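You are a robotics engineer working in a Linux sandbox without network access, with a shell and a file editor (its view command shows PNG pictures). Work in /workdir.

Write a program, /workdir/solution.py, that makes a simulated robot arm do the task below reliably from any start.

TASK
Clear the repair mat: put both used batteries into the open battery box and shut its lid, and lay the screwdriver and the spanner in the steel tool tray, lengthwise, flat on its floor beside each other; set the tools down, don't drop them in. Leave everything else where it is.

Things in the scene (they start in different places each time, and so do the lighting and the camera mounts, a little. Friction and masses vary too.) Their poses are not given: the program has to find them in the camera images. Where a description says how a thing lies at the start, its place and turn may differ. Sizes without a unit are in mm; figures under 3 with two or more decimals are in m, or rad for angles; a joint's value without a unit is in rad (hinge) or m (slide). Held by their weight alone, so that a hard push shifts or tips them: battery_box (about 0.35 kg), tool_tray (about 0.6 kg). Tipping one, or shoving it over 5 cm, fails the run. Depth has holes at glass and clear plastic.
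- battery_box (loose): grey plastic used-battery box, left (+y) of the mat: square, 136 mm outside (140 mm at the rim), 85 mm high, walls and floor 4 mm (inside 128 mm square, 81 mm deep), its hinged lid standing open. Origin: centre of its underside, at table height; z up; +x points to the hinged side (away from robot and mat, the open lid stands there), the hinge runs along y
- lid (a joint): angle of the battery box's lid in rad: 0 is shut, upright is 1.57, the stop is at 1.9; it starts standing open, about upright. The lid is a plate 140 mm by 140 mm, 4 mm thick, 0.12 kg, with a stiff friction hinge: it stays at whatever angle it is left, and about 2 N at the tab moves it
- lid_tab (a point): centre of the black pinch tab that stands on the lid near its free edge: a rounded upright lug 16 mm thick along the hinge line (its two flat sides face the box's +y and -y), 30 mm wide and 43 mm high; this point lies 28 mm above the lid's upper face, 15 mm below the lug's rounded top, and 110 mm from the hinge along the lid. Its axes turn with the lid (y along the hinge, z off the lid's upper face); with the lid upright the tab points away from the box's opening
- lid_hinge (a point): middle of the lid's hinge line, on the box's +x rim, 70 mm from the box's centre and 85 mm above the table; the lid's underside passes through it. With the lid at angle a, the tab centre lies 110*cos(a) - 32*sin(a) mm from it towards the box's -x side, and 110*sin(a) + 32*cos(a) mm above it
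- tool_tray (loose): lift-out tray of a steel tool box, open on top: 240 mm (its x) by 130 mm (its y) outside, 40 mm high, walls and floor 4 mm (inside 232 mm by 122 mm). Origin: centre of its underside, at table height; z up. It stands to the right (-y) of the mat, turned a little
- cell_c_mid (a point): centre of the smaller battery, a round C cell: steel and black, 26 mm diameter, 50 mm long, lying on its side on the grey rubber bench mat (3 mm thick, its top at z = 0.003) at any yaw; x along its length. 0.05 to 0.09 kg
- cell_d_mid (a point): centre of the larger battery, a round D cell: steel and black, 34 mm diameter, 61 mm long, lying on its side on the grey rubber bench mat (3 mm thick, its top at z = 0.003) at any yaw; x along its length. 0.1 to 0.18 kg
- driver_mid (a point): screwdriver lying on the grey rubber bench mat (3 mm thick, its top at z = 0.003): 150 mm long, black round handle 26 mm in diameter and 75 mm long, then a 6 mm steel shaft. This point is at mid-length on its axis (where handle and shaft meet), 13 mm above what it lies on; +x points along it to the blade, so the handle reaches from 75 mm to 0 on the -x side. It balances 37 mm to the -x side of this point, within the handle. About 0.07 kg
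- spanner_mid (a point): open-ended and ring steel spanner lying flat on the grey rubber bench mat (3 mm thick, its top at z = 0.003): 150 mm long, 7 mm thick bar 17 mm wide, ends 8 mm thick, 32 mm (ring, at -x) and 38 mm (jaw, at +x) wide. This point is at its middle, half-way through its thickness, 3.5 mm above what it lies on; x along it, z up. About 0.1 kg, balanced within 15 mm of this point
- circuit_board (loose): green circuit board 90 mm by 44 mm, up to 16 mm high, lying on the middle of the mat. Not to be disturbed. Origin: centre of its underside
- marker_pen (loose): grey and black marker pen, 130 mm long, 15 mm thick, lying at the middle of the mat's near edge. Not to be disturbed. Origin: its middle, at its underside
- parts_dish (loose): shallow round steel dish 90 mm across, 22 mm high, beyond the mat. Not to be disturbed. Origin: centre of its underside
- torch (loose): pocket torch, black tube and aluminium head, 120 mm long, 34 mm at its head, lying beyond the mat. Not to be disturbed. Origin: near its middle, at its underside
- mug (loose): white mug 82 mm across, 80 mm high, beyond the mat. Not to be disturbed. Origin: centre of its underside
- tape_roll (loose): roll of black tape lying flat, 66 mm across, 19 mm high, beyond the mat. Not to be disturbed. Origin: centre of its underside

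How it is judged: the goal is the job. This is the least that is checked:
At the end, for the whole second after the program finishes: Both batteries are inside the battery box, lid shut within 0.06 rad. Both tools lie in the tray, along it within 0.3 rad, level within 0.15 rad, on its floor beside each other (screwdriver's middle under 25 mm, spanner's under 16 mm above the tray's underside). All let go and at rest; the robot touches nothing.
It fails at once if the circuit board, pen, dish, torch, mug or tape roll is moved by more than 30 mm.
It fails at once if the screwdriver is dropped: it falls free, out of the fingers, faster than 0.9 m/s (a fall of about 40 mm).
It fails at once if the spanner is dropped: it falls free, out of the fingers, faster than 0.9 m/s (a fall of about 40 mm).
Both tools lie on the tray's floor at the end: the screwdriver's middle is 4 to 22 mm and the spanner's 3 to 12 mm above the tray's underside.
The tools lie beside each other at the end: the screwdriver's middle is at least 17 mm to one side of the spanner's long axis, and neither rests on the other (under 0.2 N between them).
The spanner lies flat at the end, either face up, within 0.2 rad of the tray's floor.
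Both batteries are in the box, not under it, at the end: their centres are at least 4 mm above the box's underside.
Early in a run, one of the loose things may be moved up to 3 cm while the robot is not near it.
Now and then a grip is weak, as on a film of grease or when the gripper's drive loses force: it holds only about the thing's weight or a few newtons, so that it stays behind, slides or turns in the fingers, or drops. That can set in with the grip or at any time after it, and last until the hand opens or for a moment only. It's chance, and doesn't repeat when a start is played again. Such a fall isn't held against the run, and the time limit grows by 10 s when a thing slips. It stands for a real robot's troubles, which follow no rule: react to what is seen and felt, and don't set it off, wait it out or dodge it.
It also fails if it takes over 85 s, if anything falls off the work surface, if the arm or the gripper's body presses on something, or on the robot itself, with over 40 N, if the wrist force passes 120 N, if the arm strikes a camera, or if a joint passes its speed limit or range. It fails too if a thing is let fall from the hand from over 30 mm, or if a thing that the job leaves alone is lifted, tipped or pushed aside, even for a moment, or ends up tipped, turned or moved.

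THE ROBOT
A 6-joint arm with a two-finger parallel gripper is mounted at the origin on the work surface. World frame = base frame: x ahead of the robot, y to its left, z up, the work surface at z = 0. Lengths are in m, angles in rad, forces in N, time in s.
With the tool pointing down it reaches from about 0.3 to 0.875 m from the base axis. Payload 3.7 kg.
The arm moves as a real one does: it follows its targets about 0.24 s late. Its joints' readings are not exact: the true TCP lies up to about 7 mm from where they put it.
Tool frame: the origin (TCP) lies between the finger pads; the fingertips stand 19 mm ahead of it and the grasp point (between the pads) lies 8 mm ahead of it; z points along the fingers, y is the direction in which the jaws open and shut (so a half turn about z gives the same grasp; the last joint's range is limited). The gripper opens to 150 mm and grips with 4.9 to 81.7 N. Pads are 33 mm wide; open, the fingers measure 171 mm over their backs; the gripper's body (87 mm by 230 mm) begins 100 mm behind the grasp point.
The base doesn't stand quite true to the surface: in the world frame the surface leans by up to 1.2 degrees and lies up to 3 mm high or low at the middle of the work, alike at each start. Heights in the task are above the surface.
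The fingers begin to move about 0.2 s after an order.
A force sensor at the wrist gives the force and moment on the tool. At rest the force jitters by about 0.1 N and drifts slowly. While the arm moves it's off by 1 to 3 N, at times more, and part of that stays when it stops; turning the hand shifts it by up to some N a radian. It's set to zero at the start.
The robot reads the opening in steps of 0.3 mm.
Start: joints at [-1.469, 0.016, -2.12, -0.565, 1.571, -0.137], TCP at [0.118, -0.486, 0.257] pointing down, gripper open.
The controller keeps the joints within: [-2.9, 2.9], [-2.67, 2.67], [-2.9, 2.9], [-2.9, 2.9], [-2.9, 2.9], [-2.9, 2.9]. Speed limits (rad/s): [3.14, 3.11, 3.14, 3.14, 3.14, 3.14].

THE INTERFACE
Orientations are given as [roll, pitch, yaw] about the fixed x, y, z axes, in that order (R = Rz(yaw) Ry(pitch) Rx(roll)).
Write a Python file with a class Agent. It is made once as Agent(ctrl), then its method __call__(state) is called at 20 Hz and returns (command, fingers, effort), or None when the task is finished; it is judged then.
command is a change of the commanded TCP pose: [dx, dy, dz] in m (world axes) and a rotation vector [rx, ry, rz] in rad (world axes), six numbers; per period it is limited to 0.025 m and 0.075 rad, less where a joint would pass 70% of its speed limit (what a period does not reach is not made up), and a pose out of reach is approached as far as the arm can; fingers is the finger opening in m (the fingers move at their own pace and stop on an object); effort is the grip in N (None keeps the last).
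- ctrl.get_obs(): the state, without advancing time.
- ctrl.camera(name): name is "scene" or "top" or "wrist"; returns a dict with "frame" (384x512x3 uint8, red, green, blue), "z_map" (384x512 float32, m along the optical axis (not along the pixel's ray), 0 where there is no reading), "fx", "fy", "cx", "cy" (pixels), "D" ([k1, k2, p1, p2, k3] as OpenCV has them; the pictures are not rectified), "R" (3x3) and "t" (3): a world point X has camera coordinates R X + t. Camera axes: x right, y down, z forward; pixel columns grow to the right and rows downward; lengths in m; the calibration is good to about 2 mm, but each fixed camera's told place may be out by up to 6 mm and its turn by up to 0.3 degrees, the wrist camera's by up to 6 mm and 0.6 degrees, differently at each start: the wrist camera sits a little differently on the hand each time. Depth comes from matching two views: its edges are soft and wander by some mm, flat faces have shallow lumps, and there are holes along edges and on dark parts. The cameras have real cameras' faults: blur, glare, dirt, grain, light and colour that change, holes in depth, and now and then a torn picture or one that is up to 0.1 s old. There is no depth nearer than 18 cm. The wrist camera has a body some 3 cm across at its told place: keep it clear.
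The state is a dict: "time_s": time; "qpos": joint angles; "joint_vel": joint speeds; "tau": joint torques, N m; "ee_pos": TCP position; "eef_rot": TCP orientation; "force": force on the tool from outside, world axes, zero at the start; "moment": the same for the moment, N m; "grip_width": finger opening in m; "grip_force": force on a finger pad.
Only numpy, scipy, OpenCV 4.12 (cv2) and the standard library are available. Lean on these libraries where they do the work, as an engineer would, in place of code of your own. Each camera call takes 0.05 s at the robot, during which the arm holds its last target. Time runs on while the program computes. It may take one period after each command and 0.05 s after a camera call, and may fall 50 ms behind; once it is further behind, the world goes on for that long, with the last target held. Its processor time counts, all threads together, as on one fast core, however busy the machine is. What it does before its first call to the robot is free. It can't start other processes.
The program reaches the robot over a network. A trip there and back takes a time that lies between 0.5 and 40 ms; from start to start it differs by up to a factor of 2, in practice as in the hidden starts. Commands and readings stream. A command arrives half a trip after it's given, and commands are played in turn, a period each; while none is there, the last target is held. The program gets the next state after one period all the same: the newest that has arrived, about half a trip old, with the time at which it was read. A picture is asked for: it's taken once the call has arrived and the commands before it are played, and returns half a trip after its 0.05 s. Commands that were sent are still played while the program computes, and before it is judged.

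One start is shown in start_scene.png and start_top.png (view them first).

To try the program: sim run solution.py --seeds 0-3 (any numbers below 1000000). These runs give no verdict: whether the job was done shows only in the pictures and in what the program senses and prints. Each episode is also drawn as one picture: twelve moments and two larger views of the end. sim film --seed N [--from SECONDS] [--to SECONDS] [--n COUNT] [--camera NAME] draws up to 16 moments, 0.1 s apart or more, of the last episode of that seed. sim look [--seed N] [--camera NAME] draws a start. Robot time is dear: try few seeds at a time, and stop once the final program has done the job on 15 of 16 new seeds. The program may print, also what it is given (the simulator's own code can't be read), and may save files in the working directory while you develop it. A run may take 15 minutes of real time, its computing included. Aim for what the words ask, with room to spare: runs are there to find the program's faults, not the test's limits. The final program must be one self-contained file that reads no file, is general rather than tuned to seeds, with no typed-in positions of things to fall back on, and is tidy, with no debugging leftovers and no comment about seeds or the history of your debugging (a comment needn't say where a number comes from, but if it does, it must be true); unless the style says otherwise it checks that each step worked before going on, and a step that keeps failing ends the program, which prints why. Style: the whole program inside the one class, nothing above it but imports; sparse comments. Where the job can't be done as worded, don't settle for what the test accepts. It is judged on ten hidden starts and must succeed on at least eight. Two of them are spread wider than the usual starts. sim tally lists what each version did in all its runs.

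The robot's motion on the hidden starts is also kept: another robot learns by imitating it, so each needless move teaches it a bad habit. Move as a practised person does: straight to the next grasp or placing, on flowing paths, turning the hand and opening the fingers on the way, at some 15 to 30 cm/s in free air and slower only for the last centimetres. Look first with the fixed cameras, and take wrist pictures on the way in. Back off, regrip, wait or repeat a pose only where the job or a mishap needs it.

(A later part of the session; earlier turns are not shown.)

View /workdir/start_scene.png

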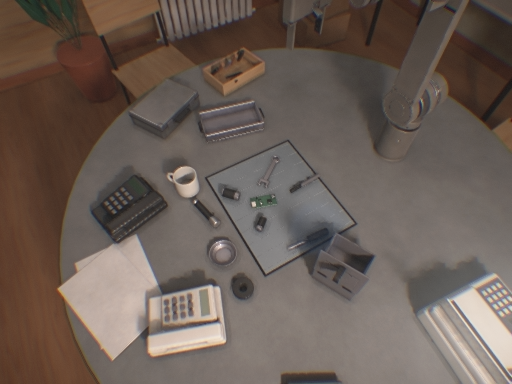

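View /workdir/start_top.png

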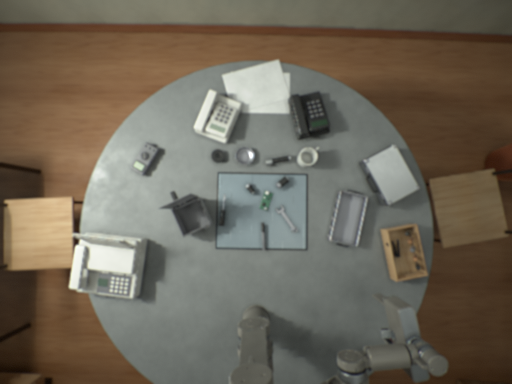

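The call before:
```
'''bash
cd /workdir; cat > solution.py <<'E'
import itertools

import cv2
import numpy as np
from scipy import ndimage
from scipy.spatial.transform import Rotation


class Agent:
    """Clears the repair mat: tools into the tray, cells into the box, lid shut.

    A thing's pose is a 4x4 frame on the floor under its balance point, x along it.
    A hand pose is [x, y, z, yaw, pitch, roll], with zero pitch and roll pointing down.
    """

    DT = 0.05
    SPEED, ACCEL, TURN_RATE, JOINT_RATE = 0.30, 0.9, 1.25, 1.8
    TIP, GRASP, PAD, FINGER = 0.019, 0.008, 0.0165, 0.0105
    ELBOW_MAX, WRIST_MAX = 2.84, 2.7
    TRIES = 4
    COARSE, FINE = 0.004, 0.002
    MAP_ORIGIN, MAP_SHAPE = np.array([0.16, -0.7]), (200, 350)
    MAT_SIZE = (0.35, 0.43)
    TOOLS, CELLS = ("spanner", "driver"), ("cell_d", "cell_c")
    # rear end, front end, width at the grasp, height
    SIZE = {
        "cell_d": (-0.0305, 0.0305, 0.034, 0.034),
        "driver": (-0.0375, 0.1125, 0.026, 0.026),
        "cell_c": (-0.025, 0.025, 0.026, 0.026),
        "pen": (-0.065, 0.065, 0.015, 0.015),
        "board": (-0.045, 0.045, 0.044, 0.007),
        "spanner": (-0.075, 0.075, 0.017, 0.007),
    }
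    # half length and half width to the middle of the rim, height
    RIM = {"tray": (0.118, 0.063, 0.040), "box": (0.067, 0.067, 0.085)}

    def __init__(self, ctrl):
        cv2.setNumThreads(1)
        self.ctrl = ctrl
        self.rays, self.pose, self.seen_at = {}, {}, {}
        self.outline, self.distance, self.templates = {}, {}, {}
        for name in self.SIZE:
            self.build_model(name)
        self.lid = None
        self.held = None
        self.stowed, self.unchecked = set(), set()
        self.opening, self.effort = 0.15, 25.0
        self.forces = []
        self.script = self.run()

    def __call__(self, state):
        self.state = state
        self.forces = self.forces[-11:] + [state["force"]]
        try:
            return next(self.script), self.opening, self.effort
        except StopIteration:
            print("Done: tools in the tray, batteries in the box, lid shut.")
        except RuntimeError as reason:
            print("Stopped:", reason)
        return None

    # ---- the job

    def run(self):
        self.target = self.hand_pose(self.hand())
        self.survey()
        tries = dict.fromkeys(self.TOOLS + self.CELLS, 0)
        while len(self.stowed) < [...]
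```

View /workdir/pics/f.png

```text
p19 t 0.62 [ 0.6 -4.2  1.9] lid 1.38 {'cell_d': [(0.95, 1.0)], 'driver': [(0.95, 1.0)], 'cell_c': [(0.93, 1.0)], 'pen': [(0.89, 1.0)], 'board': [(0.8, 1.0), (0.8, 1.0)], 'spanner': [(0.85, 1.0)]}
[(np.float64(1.0559607918989506), (2, 0, 0, 0)), (np.float64(1.3888369614783578), (2, 0, 0, 0)), (np.float64(0.8089904197527343), (2, -0.25, 0, 0)), (np.float64(0.8195410517942415), (2, -0.25, 0, 0))] 0.016951705999999955
  start 0.005 [  1.9 -19.2   1.1]
  mov 0.004 [  2.8 -14.4   1.7]
      tray 0.44 True [-5.6 -5.3  2.3] 0.033 1.376 None 0.002
  tray 0.005 [  1.7 -11.4   1.9]
  mov 0.004 [  1.  -10.9   2.6]
      spanner 0.69 True [-5.4 -1.8  2.7] -1.708 1.376 [(0.85, 0.79), (0.8, 0.76)] 0.047
  mat 0.005 [ -1.1 -10.6   4.3]
      driver 0.70 True [-34.2   1.2   2.1] 0.829 1.376 [(0.94, 1.0), (0.95, 0.97)] 0.063
      spanner 1.00 True [-1.7  1.1 -1.6] 1.421 1.376 [(0.91, 1.0), (0.94, 1.0)] 0.049
  mov 0.005 [-2.  -9.1  4.8]
      driver 0.66 True [-0.5 -0.5  0.2] 0.830 1.376 [(0.95, 0.98), (0.96, 0.95)] 0.063
      spanner 1.00 True [-0.2 -0.8 -0.2] 1.424 1.376 [(0.95, 1.0), (0.94, 1.0)] 0.051
  low 0.005 [-3.7 -7.5  5.7]
      spanner 0.79 True [-0.4  1.3 -0.4] 1.419 1.376 [(0.97, 0.89), (0.96, 0.86)] 0.051
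  pre 0.005 [ 1.  -9.4  6.1]
      cell_c 0.43 True [-8.6 -1.5  3.4] 0.419 1.376 [(0.86, 0.91), (0.92, 0.77)] 0.010
      board 0.72 True [-7.5 -4.2  2.6] -0.063 1.376 [(0.79, 1.0), (0.77, 0.99)] 0.043
  touch 0.005 [ 2.3 -9.9  5.6]
      board 0.52 True [ 3.7 -0.3  0. ] -0.052 1.376 [(0.78, 0.93), (0.79, 0.84)] 0.042
  box 0.005 [ -4.  -10.9   2. ]
      box 1.00 True [-12.4  -3.2   1.2] 0.287 1.376 None 0.002
      cell_d 0.57 True [-6.8 -3.6 -0.3] -2.901 1.376 [(0.95, 1.0), (0.95, 0.98)] 0.009
      driver 1.00 True [-0.1 -2.7 -2.2] 0.802 1.376 [(0.97, 1.0), (0.94, 0.99)] 0.064
      cell_c 1.00 True [ 2.1 -0.8 -4.2] -2.840 1.376 [(0.91, 1.0), (0.9, 0.96)] 0.008
      pen 1.00 True [-8.9 -4.7 -0.8] 0.347 1.376 [(0.92, 1.0), (0.93, 0.98)] 0.045
      lid 0.96 True [0. 0. 0.] 0.287 1.359 None 0.001
p11 t 0.62 [-3.   1.1  8.3] lid 1.47 {'cell_d': [(0.92, 1.0)], 'driver': [(0.92, 1.0)], 'cell_c': [(0.94, 1.0)], 'pen': [(0.84, 1.0)], 'board': [(0.89, 1.0)], 'spanner': [(0.79, 1.0), (0.79, 1.0)]}
[(np.float64(0.801920710706016), (2, 0, 0, 0)), (np.float64(0.5327917380077829), (0, 0, 0, 0)), (np.float64(0.805733682463858), (0, -0.25, 0, 0)), (np.float64(0.805733682463858), (0, -0.25, 0, 0))] 0.012198774000000245
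p8 t 0.60 [ 0.3 -2.8  6. ] lid 1.47 {'cell_d': [(0.95, 1.0)], 'driver': [(0.93, 1.0)], 'cell_c': [(0.95, 1.0)], 'pen': [(0.88, 1.0)], 'board': [(0.74, 1.0), (0.74, 1.0)], 'spanner': [(0.82, 1.0)]}
[(np.float64(0.6210860538585964), (2, 0, 0, 0)), (np.float64(1.070736917832666), (0, 0, 0, 0)), (np.float64(1.0041424971283242), (2, -0.25, 0, 0)), (np.float64(1.1419160691169887), (0, -0.25, 0, 0))] 0.015941075999999832
  start 0.005 [ -5.6 -12.4  12.4]
  mov 0.005 [ -7.  -13.6  12.4]
      tray 0.58 True [-1.   4.4  8.1] -0.081 1.474 None 0.002
  tray 0.004 [ -7.6 -14.7  12.3]
      tray 0.55 True [ 1.3  1.3 -0. ] -0.086 1.474 None 0.002
      cell_c 1.00 True [16.6 13.4  7. ] -1.430 1.474 [(0.96, 1.0), (0.96, 1.0)] 0.009
  mov 0.005 [ -8.8 -14.8  14.9]
      tray 0.57 True [0.1 0.9 0.1] -0.082 1.474 None 0.002
      cell_c 1.00 True [-0.5 -0.2  0.1] -1.440 1.474 [(0.95, 1.0), (0.97, 1.0)] 0.010
      spanner 0.59 True [-3.8  7.5  7.4] 2.757 1.474 [(0.95, 0.96), (0.92, 0.93)] 0.049
  mat 0.005 [ -9.5 -16.2  15.3]
      driver 0.83 True [-2.4  7.6  7.4] 0.370 1.474 [(0.96, 1.0), (0.97, 0.97)] 0.065
      cell_c 1.00 True [-1.1 -2.1  0.1] -1.420 1.474 [(0.96, 1.0), (0.95, 1.0)] 0.009
      spanner 0.65 True [-0.2 -0.8 -0. ] 2.759 1.474 [(0.93, 0.99), (0.91, 0.99)] 0.052
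      board 1.00 True [-5.1  4.6  7.3] 0.131 1.474 [(0.78, 1.0), (0.75, 1.0)] 0.041
  mov 0.005 [ -8.4 -16.7  14.8]
      driver 0.52 True [ 0.9  0.4 -0.1] 0.357 1.474 [(0.97, 0.97), (0.98, 0.93)] 0.066
      cell_c 0.70 True [0.1 0.1 0. ] -1.425 1.474 [(0.96, 1.0), (0.97, 1.0)] 0.009
      spanner 0.44 True [-0.1 -0.2 -0.1] 2.763 1.474 [(0.96, 0.99), (0.93, 0.98)] 0.050
      board 1.00 True [ 0.5 -0.6  0. ] 0.131 1.474 [(0.79, 1.0), (0.75, 1.0)] 0.040
  low 0.005 [ -7.5 -17.2  14.3]
      spanner 0.45 True [ 0.  -0.3  0. ] 2.761 1.474 [(0.92, 0.88), (0.92, 0.82)] 0.050
      board 0.69 True [ 0.7 -0.4  0.1] 0.144 1.474 [(0.8, 0.98), (0.77, 0.96)] 0.042
  pre 0.005 [ -6.9 -15.2  13.9]
      pen 0.76 True [-2.9  5.5  7.9] -0.036 1.474 [(0.91, 1.0), (0.94, 0.99)] 0.049
  touch 0.005 [ -6.8 -14.5  14. ]
      pen 0.39 True [-0.9 -0.3  0. ] -0.043 1.474 [(0.89, 0.99), (0.93, 0.96)] 0.048
  box 0.005 [ -8.9 -20.   13.6]
      box 0.57 True [-6.1  0.4  8.4] 0.676 1.474 None 0.002
      cell_d 1.00 True [-5.   3.6  8.4] 2.414 1.474 [(0.93, 1.0), (0.94, 0.98)] 0.009
      driver 1.00 True [-0.  -2.4  0.6] 0.326 1.474 [(0.96, 1.0), (0.93, 0.99)] 0.062
      pen 0.60 True [ 4.6 -2.   0.7] -0.037 1.474 [(0.91, 0.98), (0.9, 0.96)] 0.044
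      board 0.40 True [-3.   1.   0.8] 0.200 1.474 [(0.77, 0.72), (0.72, 0.64)] 0.036
      lid 1.00 True [0. 0. 0.] 0.676 1.447 None 0.001
Traceback (most recent call last):
  File "/workdir/off.py", line 16, in <module>
    t=time.process_time(); a.survey(); print(f,'t %.2f'%(time.process_time()-t),a.mount_error*1000,'lid %.2f'%a.lid,Q)
                           ~~~~~~~~^^
  File "/workdir/solution.py", line 379, in survey
    self.locate_container(name, points[points[:, 1] * side > 0])
    ~~~~~~~~~~~~~~~~~~~~~^^^^^^^^^^^^^^^^^^^^^^^^^^^^^^^^^^^^^^^
  File "/workdir/solution.py", line 565, in locate_container
    raise RuntimeError(f"cannot find the {name}")
RuntimeError: cannot find the tray
```

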